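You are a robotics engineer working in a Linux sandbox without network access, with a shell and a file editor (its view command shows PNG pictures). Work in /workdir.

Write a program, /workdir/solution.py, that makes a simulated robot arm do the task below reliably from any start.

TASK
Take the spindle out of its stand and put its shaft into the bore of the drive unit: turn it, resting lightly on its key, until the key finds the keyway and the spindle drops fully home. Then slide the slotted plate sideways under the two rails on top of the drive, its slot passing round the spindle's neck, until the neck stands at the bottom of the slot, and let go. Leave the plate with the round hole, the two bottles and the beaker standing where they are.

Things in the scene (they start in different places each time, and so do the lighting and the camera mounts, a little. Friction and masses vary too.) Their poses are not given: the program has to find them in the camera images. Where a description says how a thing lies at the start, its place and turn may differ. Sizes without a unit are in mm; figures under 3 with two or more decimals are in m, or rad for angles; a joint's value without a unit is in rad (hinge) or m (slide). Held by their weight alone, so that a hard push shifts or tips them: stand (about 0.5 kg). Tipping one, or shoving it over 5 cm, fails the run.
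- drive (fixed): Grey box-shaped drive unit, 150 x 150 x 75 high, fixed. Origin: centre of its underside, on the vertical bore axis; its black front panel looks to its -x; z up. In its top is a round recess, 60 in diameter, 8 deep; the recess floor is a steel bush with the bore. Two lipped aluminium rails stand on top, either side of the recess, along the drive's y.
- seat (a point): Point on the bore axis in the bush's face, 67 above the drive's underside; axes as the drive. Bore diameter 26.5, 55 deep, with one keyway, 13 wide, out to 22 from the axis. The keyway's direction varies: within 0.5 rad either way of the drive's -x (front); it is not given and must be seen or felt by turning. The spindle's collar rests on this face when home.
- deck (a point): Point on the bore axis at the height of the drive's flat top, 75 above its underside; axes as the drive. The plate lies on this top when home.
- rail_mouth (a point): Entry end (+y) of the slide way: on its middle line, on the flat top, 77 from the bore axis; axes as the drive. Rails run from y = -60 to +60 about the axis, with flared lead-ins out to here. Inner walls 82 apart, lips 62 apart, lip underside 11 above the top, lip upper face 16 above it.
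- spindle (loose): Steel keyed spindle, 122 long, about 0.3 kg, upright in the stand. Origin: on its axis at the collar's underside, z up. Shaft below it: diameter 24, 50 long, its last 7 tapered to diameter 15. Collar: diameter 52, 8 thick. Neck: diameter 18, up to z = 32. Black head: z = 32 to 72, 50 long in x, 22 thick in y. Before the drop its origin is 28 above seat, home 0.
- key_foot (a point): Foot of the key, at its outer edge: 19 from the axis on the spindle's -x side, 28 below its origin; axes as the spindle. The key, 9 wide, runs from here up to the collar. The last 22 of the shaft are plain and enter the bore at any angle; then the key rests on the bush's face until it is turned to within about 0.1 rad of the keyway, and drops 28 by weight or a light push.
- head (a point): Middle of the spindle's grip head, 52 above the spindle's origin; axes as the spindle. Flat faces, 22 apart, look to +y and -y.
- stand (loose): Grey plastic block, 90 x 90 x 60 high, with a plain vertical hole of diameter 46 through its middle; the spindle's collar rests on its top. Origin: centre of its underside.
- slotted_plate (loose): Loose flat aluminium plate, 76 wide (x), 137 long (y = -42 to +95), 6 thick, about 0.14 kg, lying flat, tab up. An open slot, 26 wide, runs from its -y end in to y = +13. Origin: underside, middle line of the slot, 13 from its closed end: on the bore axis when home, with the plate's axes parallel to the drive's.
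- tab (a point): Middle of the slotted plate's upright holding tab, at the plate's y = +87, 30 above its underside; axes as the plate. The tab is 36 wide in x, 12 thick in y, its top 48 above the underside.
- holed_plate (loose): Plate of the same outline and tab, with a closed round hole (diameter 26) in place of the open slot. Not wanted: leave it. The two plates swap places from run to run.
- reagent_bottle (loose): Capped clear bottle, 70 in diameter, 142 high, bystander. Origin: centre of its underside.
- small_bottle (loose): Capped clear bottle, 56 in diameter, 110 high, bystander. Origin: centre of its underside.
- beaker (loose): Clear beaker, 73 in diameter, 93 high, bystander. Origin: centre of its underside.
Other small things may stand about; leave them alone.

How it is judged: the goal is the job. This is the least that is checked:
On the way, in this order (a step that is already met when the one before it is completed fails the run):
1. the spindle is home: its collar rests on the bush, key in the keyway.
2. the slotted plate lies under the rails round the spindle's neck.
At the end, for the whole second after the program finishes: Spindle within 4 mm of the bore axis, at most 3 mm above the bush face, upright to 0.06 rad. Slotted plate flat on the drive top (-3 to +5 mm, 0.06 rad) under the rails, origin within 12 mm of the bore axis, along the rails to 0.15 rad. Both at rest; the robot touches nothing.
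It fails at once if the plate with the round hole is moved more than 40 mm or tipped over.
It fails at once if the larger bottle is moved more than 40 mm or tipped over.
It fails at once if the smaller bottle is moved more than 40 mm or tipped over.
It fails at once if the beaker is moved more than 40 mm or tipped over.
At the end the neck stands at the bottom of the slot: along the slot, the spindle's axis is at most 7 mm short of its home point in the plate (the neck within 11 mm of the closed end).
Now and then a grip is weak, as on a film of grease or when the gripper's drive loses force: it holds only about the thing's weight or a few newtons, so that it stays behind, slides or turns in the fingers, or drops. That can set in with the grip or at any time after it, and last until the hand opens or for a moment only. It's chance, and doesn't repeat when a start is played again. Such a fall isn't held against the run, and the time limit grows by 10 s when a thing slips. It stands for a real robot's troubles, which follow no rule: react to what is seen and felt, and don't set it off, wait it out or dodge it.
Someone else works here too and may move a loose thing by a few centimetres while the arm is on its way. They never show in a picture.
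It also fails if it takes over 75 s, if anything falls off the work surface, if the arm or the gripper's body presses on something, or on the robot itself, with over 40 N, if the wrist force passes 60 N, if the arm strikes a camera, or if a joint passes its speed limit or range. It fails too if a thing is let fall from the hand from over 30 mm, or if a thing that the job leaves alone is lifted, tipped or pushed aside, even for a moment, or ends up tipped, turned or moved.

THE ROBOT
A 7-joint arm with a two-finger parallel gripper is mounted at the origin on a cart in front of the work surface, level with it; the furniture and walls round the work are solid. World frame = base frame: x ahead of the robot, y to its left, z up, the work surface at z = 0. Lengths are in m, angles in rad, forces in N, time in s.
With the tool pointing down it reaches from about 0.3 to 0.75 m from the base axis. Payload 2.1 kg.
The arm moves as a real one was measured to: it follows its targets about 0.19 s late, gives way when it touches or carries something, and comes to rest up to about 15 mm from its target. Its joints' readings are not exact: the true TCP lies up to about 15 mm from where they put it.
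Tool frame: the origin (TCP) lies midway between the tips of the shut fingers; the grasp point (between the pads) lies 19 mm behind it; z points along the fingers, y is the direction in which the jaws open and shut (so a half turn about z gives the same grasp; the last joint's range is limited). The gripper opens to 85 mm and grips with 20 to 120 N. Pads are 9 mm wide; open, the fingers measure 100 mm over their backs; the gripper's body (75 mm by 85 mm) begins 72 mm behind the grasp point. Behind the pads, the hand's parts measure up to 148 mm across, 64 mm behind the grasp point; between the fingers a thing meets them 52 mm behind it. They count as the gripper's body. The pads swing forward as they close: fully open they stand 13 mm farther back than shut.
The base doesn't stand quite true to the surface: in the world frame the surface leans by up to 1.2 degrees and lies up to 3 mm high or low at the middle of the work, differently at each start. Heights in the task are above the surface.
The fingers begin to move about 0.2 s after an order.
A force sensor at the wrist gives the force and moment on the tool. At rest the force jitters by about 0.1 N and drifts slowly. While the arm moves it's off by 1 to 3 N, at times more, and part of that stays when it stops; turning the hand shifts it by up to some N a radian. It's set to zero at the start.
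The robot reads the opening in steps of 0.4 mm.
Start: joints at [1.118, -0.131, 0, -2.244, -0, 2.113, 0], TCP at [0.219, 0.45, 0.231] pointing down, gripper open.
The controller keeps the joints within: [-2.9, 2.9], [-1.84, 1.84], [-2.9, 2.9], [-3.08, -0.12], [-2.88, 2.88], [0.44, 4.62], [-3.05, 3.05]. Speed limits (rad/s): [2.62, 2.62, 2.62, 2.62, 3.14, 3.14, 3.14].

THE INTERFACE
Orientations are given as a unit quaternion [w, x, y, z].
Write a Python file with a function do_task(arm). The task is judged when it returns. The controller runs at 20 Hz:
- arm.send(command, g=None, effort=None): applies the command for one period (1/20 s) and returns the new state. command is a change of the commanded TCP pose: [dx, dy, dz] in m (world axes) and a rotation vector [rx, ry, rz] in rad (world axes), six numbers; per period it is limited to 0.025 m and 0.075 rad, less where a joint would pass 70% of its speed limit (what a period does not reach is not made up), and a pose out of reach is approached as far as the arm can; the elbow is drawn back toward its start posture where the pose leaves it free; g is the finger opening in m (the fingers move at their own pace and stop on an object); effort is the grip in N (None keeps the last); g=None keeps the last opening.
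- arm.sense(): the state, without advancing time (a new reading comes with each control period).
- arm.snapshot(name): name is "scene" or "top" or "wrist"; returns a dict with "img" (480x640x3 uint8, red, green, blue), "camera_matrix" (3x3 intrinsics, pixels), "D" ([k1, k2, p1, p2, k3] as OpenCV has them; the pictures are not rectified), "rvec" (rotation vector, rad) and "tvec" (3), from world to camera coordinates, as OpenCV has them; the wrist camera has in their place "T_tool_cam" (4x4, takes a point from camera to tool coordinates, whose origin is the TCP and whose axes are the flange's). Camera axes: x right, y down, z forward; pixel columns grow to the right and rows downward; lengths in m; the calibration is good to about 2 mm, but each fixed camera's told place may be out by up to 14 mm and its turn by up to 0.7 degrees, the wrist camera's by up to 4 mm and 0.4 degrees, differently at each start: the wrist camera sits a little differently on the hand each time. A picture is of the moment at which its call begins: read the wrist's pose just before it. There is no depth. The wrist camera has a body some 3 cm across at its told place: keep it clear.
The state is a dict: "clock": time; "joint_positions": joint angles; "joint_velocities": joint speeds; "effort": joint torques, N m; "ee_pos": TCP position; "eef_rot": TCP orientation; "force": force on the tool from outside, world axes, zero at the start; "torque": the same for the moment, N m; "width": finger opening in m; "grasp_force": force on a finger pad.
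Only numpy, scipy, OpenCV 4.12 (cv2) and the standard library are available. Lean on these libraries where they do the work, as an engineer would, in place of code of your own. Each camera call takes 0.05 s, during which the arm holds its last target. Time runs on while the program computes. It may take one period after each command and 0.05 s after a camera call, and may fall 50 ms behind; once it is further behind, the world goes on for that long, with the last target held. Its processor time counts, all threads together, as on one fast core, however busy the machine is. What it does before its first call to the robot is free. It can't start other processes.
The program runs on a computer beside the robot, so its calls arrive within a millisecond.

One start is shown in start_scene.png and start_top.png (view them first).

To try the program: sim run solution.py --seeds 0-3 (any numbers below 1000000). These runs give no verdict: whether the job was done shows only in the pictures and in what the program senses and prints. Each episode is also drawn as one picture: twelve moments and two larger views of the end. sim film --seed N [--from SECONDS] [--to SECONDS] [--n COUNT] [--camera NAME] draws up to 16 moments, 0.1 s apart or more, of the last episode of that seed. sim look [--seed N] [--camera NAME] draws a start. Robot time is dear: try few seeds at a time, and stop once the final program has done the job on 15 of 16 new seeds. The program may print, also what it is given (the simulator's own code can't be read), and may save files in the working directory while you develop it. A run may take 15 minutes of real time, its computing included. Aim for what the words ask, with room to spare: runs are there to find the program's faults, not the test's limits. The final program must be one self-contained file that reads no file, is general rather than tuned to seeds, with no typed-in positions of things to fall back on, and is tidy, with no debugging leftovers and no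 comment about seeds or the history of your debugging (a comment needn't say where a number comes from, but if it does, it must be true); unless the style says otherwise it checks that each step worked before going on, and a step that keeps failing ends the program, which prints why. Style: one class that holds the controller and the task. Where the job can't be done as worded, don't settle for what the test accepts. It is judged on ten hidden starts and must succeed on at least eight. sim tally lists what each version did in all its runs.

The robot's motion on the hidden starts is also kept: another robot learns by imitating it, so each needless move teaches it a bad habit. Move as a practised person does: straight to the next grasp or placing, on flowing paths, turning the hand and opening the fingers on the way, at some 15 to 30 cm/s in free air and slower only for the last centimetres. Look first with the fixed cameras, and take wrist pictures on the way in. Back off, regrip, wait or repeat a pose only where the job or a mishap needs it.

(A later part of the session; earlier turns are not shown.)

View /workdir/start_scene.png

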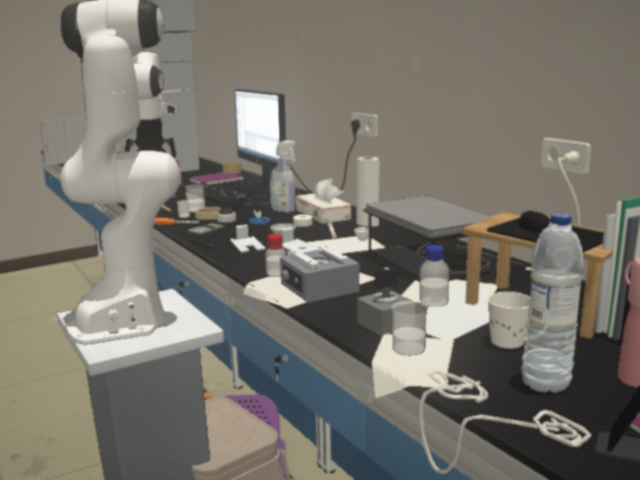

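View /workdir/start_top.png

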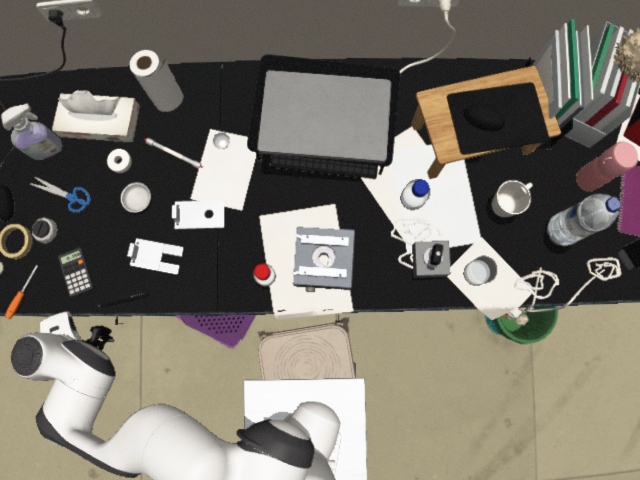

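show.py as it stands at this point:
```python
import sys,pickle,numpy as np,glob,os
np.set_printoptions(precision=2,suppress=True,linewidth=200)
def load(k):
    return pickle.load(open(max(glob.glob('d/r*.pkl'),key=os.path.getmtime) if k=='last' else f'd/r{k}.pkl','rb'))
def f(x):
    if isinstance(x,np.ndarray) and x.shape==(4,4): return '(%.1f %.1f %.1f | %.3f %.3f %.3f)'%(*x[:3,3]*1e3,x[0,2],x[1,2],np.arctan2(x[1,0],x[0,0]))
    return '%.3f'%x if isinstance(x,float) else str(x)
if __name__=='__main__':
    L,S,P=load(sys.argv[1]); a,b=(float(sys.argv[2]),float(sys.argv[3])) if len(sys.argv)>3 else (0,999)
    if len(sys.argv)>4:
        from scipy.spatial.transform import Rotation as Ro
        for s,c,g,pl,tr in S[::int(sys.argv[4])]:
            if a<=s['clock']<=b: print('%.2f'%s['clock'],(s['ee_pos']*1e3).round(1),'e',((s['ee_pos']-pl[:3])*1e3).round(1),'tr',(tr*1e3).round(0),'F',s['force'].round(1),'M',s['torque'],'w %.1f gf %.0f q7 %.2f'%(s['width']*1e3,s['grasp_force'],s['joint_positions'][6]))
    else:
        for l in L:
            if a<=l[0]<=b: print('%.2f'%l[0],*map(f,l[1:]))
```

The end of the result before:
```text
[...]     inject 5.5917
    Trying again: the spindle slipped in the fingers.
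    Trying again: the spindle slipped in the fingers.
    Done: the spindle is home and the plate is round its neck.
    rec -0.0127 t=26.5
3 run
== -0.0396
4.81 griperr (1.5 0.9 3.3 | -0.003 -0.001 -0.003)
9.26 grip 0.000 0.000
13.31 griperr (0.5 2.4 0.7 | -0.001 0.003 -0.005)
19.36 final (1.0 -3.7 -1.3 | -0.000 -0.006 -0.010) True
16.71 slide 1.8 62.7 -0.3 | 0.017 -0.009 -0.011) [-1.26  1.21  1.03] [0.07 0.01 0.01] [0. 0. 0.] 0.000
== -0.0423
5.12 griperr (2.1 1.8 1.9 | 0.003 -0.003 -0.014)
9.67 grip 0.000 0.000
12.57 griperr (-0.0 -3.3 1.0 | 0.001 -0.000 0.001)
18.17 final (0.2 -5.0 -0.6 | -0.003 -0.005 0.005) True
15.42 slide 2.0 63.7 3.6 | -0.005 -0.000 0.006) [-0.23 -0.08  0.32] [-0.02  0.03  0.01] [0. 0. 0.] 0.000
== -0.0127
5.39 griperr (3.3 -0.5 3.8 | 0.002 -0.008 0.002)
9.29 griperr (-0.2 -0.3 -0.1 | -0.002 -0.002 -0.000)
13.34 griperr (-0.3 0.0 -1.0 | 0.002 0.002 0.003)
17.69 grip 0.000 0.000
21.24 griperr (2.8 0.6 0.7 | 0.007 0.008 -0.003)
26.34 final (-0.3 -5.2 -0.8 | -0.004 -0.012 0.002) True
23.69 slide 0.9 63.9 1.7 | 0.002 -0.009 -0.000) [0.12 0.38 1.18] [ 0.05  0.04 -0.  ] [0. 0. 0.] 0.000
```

```bash
cd /workdir && python3 show.py -0.0127 5 14.5 | grep -v drive| cut -c1-150; python3 show.py -0.0127 5.4 13.5 2 | cut -c1-170; python3 show.py -0.0396 13 17 | grep held;  python3 show.py -0.0423 5 9 | grep held
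```

View /workdir/d/e.png

```text
5.39 griperr (3.3 -0.5 3.8 | 0.002 -0.008 0.002)
5.39 held (0.9 0.8 0.9 | 0.002 -0.000 0.002) 0.833 68.372 20.299
5.39 held (-0.0 0.0 -0.1 | 0.001 -0.000 -0.001) 0.857 68.372 20.299
5.84 held (0.2 0.2 -0.6 | 0.001 -0.001 0.001) 0.867 0.211 22.214
6.09 held (0.1 0.0 -21.8 | 0.021 0.001 0.023) 0.884 70.785 19.150
7.84 spindle (502.8 -221.9 63.5 | 0.015 0.005 0.232) 0.804
8.04 spindle (503.1 -222.0 63.2 | 0.015 0.008 0.230) 0.845
9.29 griperr (-0.2 -0.3 -0.1 | -0.002 -0.002 -0.000)
9.29 held (0.9 0.7 -0.0 | 0.000 0.001 0.006) 0.830 68.920 20.299
9.29 held (0.0 -0.0 -0.0 | -0.000 0.000 0.001) 0.880 68.920 20.299
9.84 held (0.5 0.2 -3.5 | -0.002 -0.001 0.010) 0.830 24.279 21.448
10.09 held (0.7 0.2 -5.1 | -0.004 -0.000 0.007) 0.866 73.385 19.916
12.14 spindle (505.5 -221.5 63.0 | 0.014 0.011 0.245) 0.862
12.34 spindle (505.5 -221.5 62.9 | 0.015 0.013 0.240) 0.875
13.34 griperr (-0.3 0.0 -1.0 | 0.002 0.002 0.003)
13.34 held (0.7 0.9 -0.2 | 0.000 -0.000 0.009) 0.841 69.044 20.299
13.34 held (-0.0 0.0 0.0 | -0.000 -0.001 0.003) 0.857 69.044 20.299
13.94 held (0.0 0.0 -0.0 | -0.001 -0.001 0.001) 0.869 68.461 20.299
14.34 held (0.1 0.0 -0.0 | -0.001 -0.000 -0.000) 0.881 68.561 20.299
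5.49 [ 504.2 -222.4   92. ] e [ 2.5  1.4 -3.9] tr [ -3.   2.   2.   7. -17.   9.] F [ 0.7  0.7 -1.4] M [-0.02 -0.15 -0.01] w 20.3 gf 69 q7 -0.72
5.59 [ 503.1 -222.6   92.1] e [ 1.4  1.2 -3.8] tr [ -4.   1.   3.   5. -17.   9.] F [ 0.5  1.  -2.4] M [ 0.02 -0.07  0.01] w 20.3 gf 68 q7 -0.72
5.69 [ 501.9 -223.4   92.4] e [ 0.2  0.4 -3.9] tr [ -4.   1.   5.   2. -16.   9.] F [ 1.   1.  -3.7] M [ 0.17 -0.25 -0.04] w 20.3 gf 68 q7 -0.72
5.79 [ 502.7 -224.4   95.4] e [ 0.9 -0.6 -3.7] tr [ -4.   0.   6.  -0. -16.   7.] F [ 0.8  0.8 -4.1] M [ 0.01 -0.04 -0.01] w 20.3 gf 68 q7 -0.72
5.94 [ 504.9 -226.   111.1] e [ 3.2 -2.2  4. ] tr [ -5.   1.   7.  -1. -15.   4.] F [1.1 0.5 0.3] M [-0.1  -0.01 -0.01] w 22.2 gf 0 q7 -0.70
6.04 [ 504.4 -224.8  125.6] e [ 2.7 -1.1 -2.5] tr [ -7.   2.   7.   1. -10.   0.] F [ 1.4  0.6 -1. ] M [ 0.01 -0.06 -0.01] w 19.1 gf 71 q7 -0.69
6.19 [ 501.2 -222.6  137.6] e [-0.5  1.1  1.4] tr [-8.  2.  8.  1. -4. -3.] F [ 0.5  1.  -1.8] M [ 0.05  0.04 -0.02] w 17.2 gf 122 q7 -0.68
6.29 [ 500.6 -222.5  139.3] e [-1.2  1.2  0.8] tr [-9.  1.  8. -0.  1. -4.] F [ 1.1  0.6 -2.3] M [ 0.01 -0.24 -0.  ] w 17.2 gf 123 q7 -0.68
6.39 [ 500.5 -222.5  139.1] e [-1.5  1.2  1.4] tr [-9.  1.  7. -1.  5. -5.] F [ 1.5  0.5 -2.5] M [-0.09 -0.36 -0.01] w 17.2 gf 123 q7 -0.67
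6.49 [ 500.1 -223.   138.8] e [-2.5  0.5  2.5] tr [-9.  0.  7. -2.  9. -5.] F [ 2.6  0.4 -2. ] M [ 0.02 -0.57 -0.03] w 17.2 gf 123 q7 -0.67
6.59 [ 499.4 -223.2  137.2] e [-4.1 -0.   4.1] tr [-8.  0.  6. -1. 10. -6.] F [ 2.9  0.6 -1.6] M [-0.06 -0.68 -0.02] w 17.2 gf 123 q7 -0.66
6.69 [ 498.8 -223.3  133. ] e [-5.2 -0.3  5.5] tr [-6.  0.  4.  0.  9. -9.] F [ 1.4  0.4 -2.2] M [-0.   -0.59 -0.04] w 17.2 gf 123 q7 -0.66
6.79 [ 499.4 -223.6  127.3] e [-4.7 -0.6  4.9] tr [ -3.   1.   2.   3.   5. -12.] F [ 2.3  0.3 -2.3] M [ 0.03 -0.31 -0.01] w 17.2 gf 123 q7 -0.66
6.89 [ 499.9 -223.2  121.5] e [-4.1 -0.2  1.9] tr [ -1.   1.   1.   5.  -0. -15.] F [-0.2  0.7 -3.2] M [-0.01 -0.11 -0.  ] w 17.2 gf 123 q7 -0.66
6.99 [ 500.6 -222.7  117.2] e [-3.4  0.3 -1.9] tr [  1.   2.   0.   6.  -5. -17.] F [ 0.8 -0.1 -3.2] M [ 0.   -0.01 -0.02] w 17.2 gf 123 q7 -0.66
7.09 [ 501.8 -222.4  114.9] e [-2.2  0.6 -4. ] tr [  3.   1.   1.   7. -10. -18.] F [ 0.4  0.3 -3.3] M [ 0.   -0.02 -0.01] w 17.2 gf 123 q7 -0.66
7.19 [ 503.3 -222.5  114.2] e [-0.6  0.5 -3.7] tr [  4.   1.   3.   7. -13. -18.] F [ 0.3  0.7 -2.4] M [ 0.   -0.02  0.01] w 17.2 gf 123 q7 -0.66
7.29 [ 504.4 -222.7  114. ] e [ 0.4  0.3 -1.5] tr [  5.   1.   4.   7. -16. -18.] F [ 0.3  0.5 -2.7] M [-0.01 -0.02 -0.01] w 17.2 gf 123 q7 -0.66
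7.39 [ 504.9 -222.9  113.6] e [0.9 0.1 1.1] tr [  5.   1.   4.   7. -17. -18.] F [ 0.3  0.5 -2.4] M [0.01 0.01 0.  ] w 17.2 gf 123 q7 -0.66
7.49 [ 505. -223.  113.] e [ 1.  -0.   2.6] tr [  4.   1.   4.   8. -18. -17.] F [0.3 1.2 0. ] M [ 0.2   0.06 -0.02] w 17.2 gf 123 q7 -0.66
7.59 [ 505.3 -223.1  113. ] e [ 0.3 -0.1 -0. ] tr [  4.   1.   4.   7. -18. -17.] F [-0.1  0.6  0.6] M [ 0.01  0.22 -0.01] w 17.2 gf 123 q7 -0.66
7.69 [ 505.4 -223.1  113. ] e [ 0.4 -0.1 -0. ] tr [  4.   1.   4.   7. -18. -17.] F [-0.2  0.4  0.2] M [-0.13  0.25 -0.02] w 17.2 gf 123 q7 -0.66
7.79 [ 505.8 -222.9  113.1] e [0.7 0.1 0.1] tr [  4.   1.   4.   7. -18. -17.] F [0.5 0.9 0.5] M [ 0.01  0.03 -0.01] w 30.6 gf 0 q7 -0.66
7.94 [ 506.9 -222.4  113.7] e [1.9 0.6 0.7] tr [  4.   1.   4.   6. -17. -17.] F [0.6 0.4 0.3] M [ 0.01  0.01 -0.01] w 46.0 gf 0 q7 -0.66
8.04 [ 507.2 -222.2  113.8] e [2.2 0.8 0.8] tr [  3.   1.   4.   5. -16. -17.] F [0.4 0.4 0.3] M [-0.01  0.01 -0.02] w 49.8 gf 0 q7 -0.66
8.19 [ 507.6 -221.   113.7] e [3.  1.7 0.6] tr [  2.   0.   3.   4. -14. -16.] F [0.5 0.7 0.3] M [ 0.01 -0.01 -0.03] w 50.2 gf 0 q7 -0.66
8.29 [ 507.7 -220.5  113.6] e [3.6 1.7 0.5] tr [  1.  -0.   3.   2. -10. -14.] F [ 0.5  0.8 -0.1] M [ 0.    0.01 -0.02] w 50.2 gf 0 q7 -0.66
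8.39 [ 507.8 -220.3  113.6] e [4.  1.4 0.8] tr [ -1.  -1.   3.  -0.  -5. -11.] F [0.5 0.9 0.1] M [ 0.04  0.01 -0.01] w 50.2 gf 0 q7 -0.66
8.49 [ 507.3 -220.7  112.8] e [3.7 0.9 2.1] tr [-2. -1.  2. -1.  2. -9.] F [0.4 0.7 0.2] M [ 0.04 -0.01  0.  ] w 50.2 gf 0 q7 -0.66
8.59 [ 505.7 -221.2  110. ] e [2.2 0.4 3. ] tr [-3. -2.  2. -2.  7. -8.] F [ 0.5  0.8 -0. ] M [ 0.01 -0.02 -0.02] w 50.2 gf 0 q7 -0.66
8.69 [ 503.5 -221.6  105.3] e [-0.1  0.   3. ] tr [-4. -2.  0. -3. 11. -7.] F [0.6 0.7 0.2] M [ 0.    0.   -0.01] w 50.2 gf 0 q7 -0.66
8.79 [ 501.2 -221.5  100.3] e [-2.4  0.2  2. ] tr [-4. -2. -1. -4. 11. -8.] F [-0.1  0.9  0.2] M [ 0.01 -0.04 -0.02] w 50.2 gf 0 q7 -0.66
8.89 [ 499.8 -221.    96.7] e [-3.8  0.7  0.6] tr [-3. -2. -1. -5.  9. -8.] F [-0.3  0.1  0.1] M [ 0.01 -0.02 -0.01] w 50.2 gf 0 q7 -0.66
8.99 [ 499.9 -220.6   95.4] e [-3.6  1.1 -0.3] tr [-1. -2. -1. -7.  6. -9.] F [ 0.1  0.1 -0.1] M [ 0.01 -0.04 -0.01] w 50.2 gf 0 q7 -0.65
9.09 [ 501.4 -220.7   95.6] e [-2.1  1.1 -0.2] tr [-0. -3. -1. -9.  2. -9.] F [ 0.4  0.4 -0. ] M [ 0.02 -0.04 -0.02] w 36.8 gf 0 q7 -0.65
9.19 [ 502.9 -221.2   96. ] e [-0.7  0.5 -0.1] tr [  1.  -3.  -1. -10.   0.  -9.] F [-2.2  1.6  7. ] M [ 0.13  0.6  -0.07] w 21.8 gf 10 q7 -0.65
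9.29 [ 503.3 -221.5   96.3] e [-0.2  0.3  0.1] tr [  1.  -3.  -1. -11.  -1.  -9.] F [-0.3  1.1  0.8] M [ 0.09  0.12 -0.02] w 20.3 gf 69 q7 -0.65
9.44 [ 503.3 -221.5   96.3] e [-0.2  0.2  0.1] tr [  1.  -3.  -1. -11.  -1.  -9.] F [-0.7  1.3  2.4] M [ 0.17  0.26 -0.01] w 20.3 gf 69 q7 -0.65
9.54 [ 503.4 -221.5   96.3] e [-0.2  0.2 -0. ] tr [  1.  -4.  -1. -12.  -2.  -9.] F [-0.7  1.   1.5] M [ 0.16  0.23 -0.02] w 20.3 gf 69 q7 -0.65
9.64 [ 503.6 -221.7   96.4] e [ 0.   0.1 -1. ] tr [  1.  -4.  -1. -12.  -3.  -9.] F [ 0.2  0.7 -2.2] M [ 0.05 -0.   -0.02] w 20.3 gf 69 q7 -0.65
9.74 [ 504.6 -222.4   97.6] e [ 1.1 -0.6 -4.8] tr [  1.  -4.  -0. -12.  -3.  -9.] F [ 0.2  1.  -3.1] M [ 0.07 -0.04 -0.01] w 20.3 gf 68 q7 -0.65
9.84 [ 507.5 -223.7  104.5] e [ 3.9 -1.9 -9.3] tr [  0.  -3.   1. -12.  -3.  -9.] F [ 0.6  1.1 -3.4] M [-0.01 -0.02 -0.  ] w 21.4 gf 24 q7 -0.64
9.99 [ 509.7 -223.   131.4] e [  6.2  -2.1 -11.1] tr [ -2.  -2.   1. -11.  -1.  -9.] F [ 0.3  1.  -2.6] M [ 0.   -0.08 -0.03] w 19.9 gf 73 q7 -0.64
10.09 [ 510.5 -221.9  149.9] e [ 7.  -2.  -7.9] tr [ -4.  -2.   1. -11.   0.  -9.] F [ 1.4  0.8 -1.1] M [ 0.03 -0.09 -0.  ] w 19.9 gf 73 q7 -0.63
10.24 [ 508.2 -221.   163.7] e [ 4.6 -1.6 -1.3] tr [ -7.  -1.   2. -10.   4. -10.] F [ 1.1  1.1 -1.4] M [ 0.05 -0.03 -0.01] w 18.8 gf 121 q7 -0.63
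10.34 [ 506.  -220.8  164.2] e [ 2.4 -1.4 -0.5] tr [ -9.  -0.   2.  -9.   8. -10.] F [ 0.5 -0.1 -1.6] M [ 0.01 -0.08 -0.04] w 18.8 gf 121 q7 -0.63
10.44 [ 502.6 -220.5  161.4] e [-0.9 -0.6 -2. ] tr [-10.   1.   3.  -8.  11. -10.] F [ 0.6  0.5 -2.4] M [ 0.01 -0.02 -0.01] w 18.8 gf 121 q7 -0.63
10.54 [ 499.1 -220.   157.9] e [-4.1  0.9 -3. ] tr [ -9.   1.   3.  -8.  12. -10.] F [-0.5  0.3 -1.2] M [-0.01 -0.05 -0.01] w 18.8 gf 121 q7 -0.63
10.64 [ 495.5 -218.9  151.9] e [-7.4  2.8 -2.1] tr [ -7.   0.   4.  -8.  11. -10.] F [ 0.2 -0.1 -1.7] M [ 0.04  0.02 -0.  ] w 18.8 gf 121 q7 -0.63
10.74 [ 495.3 -218.7  142.1] e [-7.5  3.2  0.6] tr [ -4.  -1.   5. -10.   7. -10.] F [ 0.3  1.  -2. ] M [ 0.05 -0.02 -0.02] w 18.8 gf 121 q7 -0.63
10.84 [ 497.9 -219.8  128.8] e [-4.9  2.1  2.5] tr [ -1.  -3.   5. -12.   4.  -9.] F [ 0.7  0.6 -3.3] M [ 0.02 -0.07 -0.02] w 18.8 gf 121 q7 -0.63
10.94 [ 500.2 -220.9  115.7] e [-2.6  0.9  2. ] tr [  1.  -3.   5. -12.   2.  -9.] F [-0.2  0.5 -2.5] M [-0.02 -0.13 -0.02] w 18.8 gf 121 q7 -0.63
11.04 [ 500.8 -221.4  106.5] e [-2.1  0.3 -0.7] tr [  2.  -4.   4. -12.  -1. -10.] F [ 0.3  1.5 -4.2] M [ 0.03 -0.09  0.  ] w 18.8 gf 121 q7 -0.63
11.14 [ 501.1 -221.6  103. ] e [-1.7  0.1 -2.7] tr [  3.  -4.   5. -13.  -5. -10.] F [ 0.7  0.7 -3.8] M [ 0.02 -0.05 -0.01] w 18.8 gf 121 q7 -0.63
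11.24 [ 502.3 -222.   103.3] e [-0.6 -0.3 -2.8] tr [  4.  -4.   6. -13.  -8. -10.] F [ 0.7  0.9 -2.6] M [ 0.04 -0.04 -0.01] w 18.8 gf 121 q7 -0.63
11.34 [ 503.8 -222.5  103.9] e [ 0.9 -0.8 -2.1] tr [  4.  -4.   7. -13. -10. -10.] F [ 0.8  0.4 -2.6] M [ 0.02 -0.09  0.  ] w 18.8 gf 121 q7 -0.63
11.44 [ 504.5 -222.6  104.1] e [ 1.6 -0.8 -0.3] tr [  4.  -3.   8. -12. -12. -10.] F [ 0.7  0.7 -2.6] M [ 0.01 -0.05 -0.01] w 18.8 gf 121 q7 -0.63
11.54 [ 504.6 -222.5  104.1] e [ 1.7 -0.8  2.5] tr [  4.  -3.   7. -12. -12. -11.] F [ 0.4  0.5 -3. ] M [ 0.04 -0.06 -0.01] w 18.8 gf 121 q7 -0.63
11.64 [ 504.7 -222.5  103.7] e [ 1.8 -0.8  4.8] tr [  3.  -3.   6. -11. -13. -11.] F [ 0.4  0.7 -2.8] M [ 0.03 -0.05 -0.02] w 18.8 gf 121 q7 -0.63
11.74 [ 504.7 -222.6  102.5] e [ 1.9 -0.9  5.1] tr [  2.  -2.   4. -11. -13. -11.] F [ 0.4  0.7 -2.6] M [ 0.03 -0.06 -0.01] w 18.8 gf 121 q7 -0.63
11.84 [ 504.6 -222.6  100.7] e [-0.   0.  -0.8] tr [  2.  -2.   3. -10. -13. -11.] F [-1.2  1.7  3.7] M [ 0.21  0.47 -0.02] w 18.8 gf 122 q7 -0.63
11.94 [ 504.9 -222.6  100.8] e [ 0.3  0.  -0.7] tr [  2.  -2.   3. -10. -13. -11.] F [0.1 0.7 0.4] M [ 0.06  0.2  -0.03] w 18.8 gf 122 q7 -0.63
12.04 [ 504.9 -222.5  100.7] e [ 0.3  0.1 -0.7] tr [  2.  -2.   3. -10. -12. -11.] F [ 0.7 -0.  -0.8] M [ 0.04 -0.03 -0.01] w 24.5 gf 0 q7 -0.63
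12.14 [ 505.5 -222.6  101.3] e [ 1.  -0.  -0.2] tr [  2.  -2.   4. -10. -12. -11.] F [ 0.5  0.4 -0. ] M [ 0.03 -0.05 -0.02] w 39.4 gf 0 q7 -0.63
12.29 [ 506.  -222.7  101.7] e [ 1.4 -0.1  0.2] tr [  1.  -2.   4. -10. -11. -11.] F [ 0.6  0.8 -0.1] M [ 0.03 -0.03 -0.01] w 46.0 gf 0 q7 -0.63
12.44 [ 506.1 -222.4  101.6] e [1.5 0.1 0.2] tr [  1.  -2.   4. -10.  -9. -11.] F [ 0.5  0.6 -0.1] M [ 0.02 -0.04 -0.02] w 50.2 gf 0 q7 -0.63
12.54 [ 506.4 -221.7  101.6] e [1.3 0.2 0.2] tr [  0.  -2.   3. -10.  -9. -10.] F [0.2 0.5 0.2] M [ 0.03 -0.02 -0.02] w 50.2 gf 0 q7 -0.63
12.64 [ 506.8 -220.9  101.6] e [1.2 0.5 0.4] tr [ -0.  -2.   3. -10.  -8.  -7.] F [ 0.7  0.5 -0.2] M [ 0.04 -0.04 -0.01] w 50.2 gf 0 q7 -0.63
12.74 [ 507.4 -220.7  101.8] e [1.5 0.4 1.6] tr [ -1.  -2.   3. -10.  -8.  -3.] F [0.6 0.8 0. ] M [ 0.03 -0.03 -0.01] w 50.2 gf 0 q7 -0.63
12.84 [ 507.8 -221.   101.7] e [1.7 0.  3.5] tr [ -1.  -2.   2. -10.  -9.   2.] F [0.7 0.7 0.2] M [ 0.03 -0.05 -0.01] w 50.2 gf 0 q7 -0.63
12.94 [ 507.4 -221.3  101. ] e [ 1.3 -0.2  4.4] tr [ -2.  -2.   1. -10.  -8.   5.] F [0.6 0.8 0.6] M [ 0.03 -0.03 -0.01] w 50.2 gf 0 q7 -0.63
13.04 [ 506.4 -221.3   99.6] e [ 0.3 -0.2  3.9] tr [ -2.  -2.  -1. -10.  -8.   8.] F [0.3 0.3 0.6] M [ 0.02  0.01 -0.01] w 50.2 gf 0 q7 -0.63
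13.14 [ 505.5 -221.1   98.1] e [-0.5  0.   2.4] tr [-2. -2. -2. -9. -7. 10.] F [0.5 0.3 0.1] M [ 0.03 -0.03 -0.01] w 36.8 gf 0 q7 -0.63
13.24 [ 505.3 -221.2   96.7] e [-0.7 -0.1  0.9] tr [-2. -2. -3. -9. -7. 12.] F [-0.9  4.1 10.2] M [ 1.47  0.64 -0.06] w 21.8 gf 9 q7 -0.63
13.34 [ 505.8 -221.1   96.9] e [-0.2 -0.   1. ] tr [-2. -2. -3. -9. -7. 13.] F [-0.7  0.7  3.3] M [ 0.05  0.36 -0.03] w 20.3 gf 69 q7 -0.63
13.49 [ 505.8 -221.2   96.9] e [-0.3 -0.1  1. ] tr [-2. -2. -4. -8. -6. 14.] F [-0.5  0.8  4.1] M [ 0.17  0.35 -0.03] w 20.3 gf 69 q7 -0.63
13.31 held (1.6 -0.0 -0.7 | -0.007 0.002 -0.004) 0.819 68.796 9.575
13.31 held (0.1 -0.0 -0.1 | -0.003 0.002 -0.001) 0.826 68.796 9.575
13.81 held (-0.0 0.1 -0.3 | -0.002 0.001 -0.001) 0.802 68.631 9.575
14.21 held (0.2 0.0 -0.6 | -0.003 0.001 -0.001) 0.856 68.538 9.575
14.61 held (0.0 0.0 -0.2 | -0.005 0.001 -0.001) 0.850 68.640 9.575
15.01 held (0.1 -0.1 -0.5 | 0.000 0.002 -0.001) 0.922 68.631 9.575
15.41 held (0.3 -0.1 -0.8 | -0.001 0.001 -0.002) 0.952 68.630 9.575
15.81 held (0.2 -0.1 -0.5 | 0.001 0.002 -0.003) 0.940 68.629 9.575
16.21 held (0.2 -0.1 -0.7 | 0.001 0.002 -0.003) 0.922 68.639 9.575
16.61 held (0.2 -0.1 -0.6 | 0.001 0.002 -0.003) 0.916 68.653 9.575
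5.12 held (1.9 0.5 2.4 | 0.005 0.002 -0.013) 0.833 69.141 20.299
5.12 held (-0.0 -0.0 -0.2 | 0.003 0.002 -0.002) 0.843 69.141 20.299
5.62 held (0.1 -0.0 -0.6 | 0.004 0.001 -0.009) 0.916 69.344 20.299
6.02 held (0.0 -0.1 -0.2 | 0.002 0.002 -0.004) 0.928 69.331 20.299
6.42 held (-0.0 -0.1 -0.2 | 0.002 0.002 -0.000) 0.880 69.403 20.299
6.82 held (-0.0 -0.2 0.0 | -0.000 0.001 -0.000) 0.880 69.249 20.299
7.22 held (-0.1 -0.1 -0.0 | 0.001 -0.000 -0.001) 0.843 69.251 20.299
7.62 held (-0.0 -0.3 -0.1 | 0.001 0.001 -0.005) 0.771 69.269 20.299
8.12 held (-0.0 -0.3 -0.2 | 0.001 0.001 -0.005) 0.807 69.276 20.299
8.62 held (0.0 -0.2 -0.4 | 0.001 0.000 -0.004) 0.819 69.283 20.299
```

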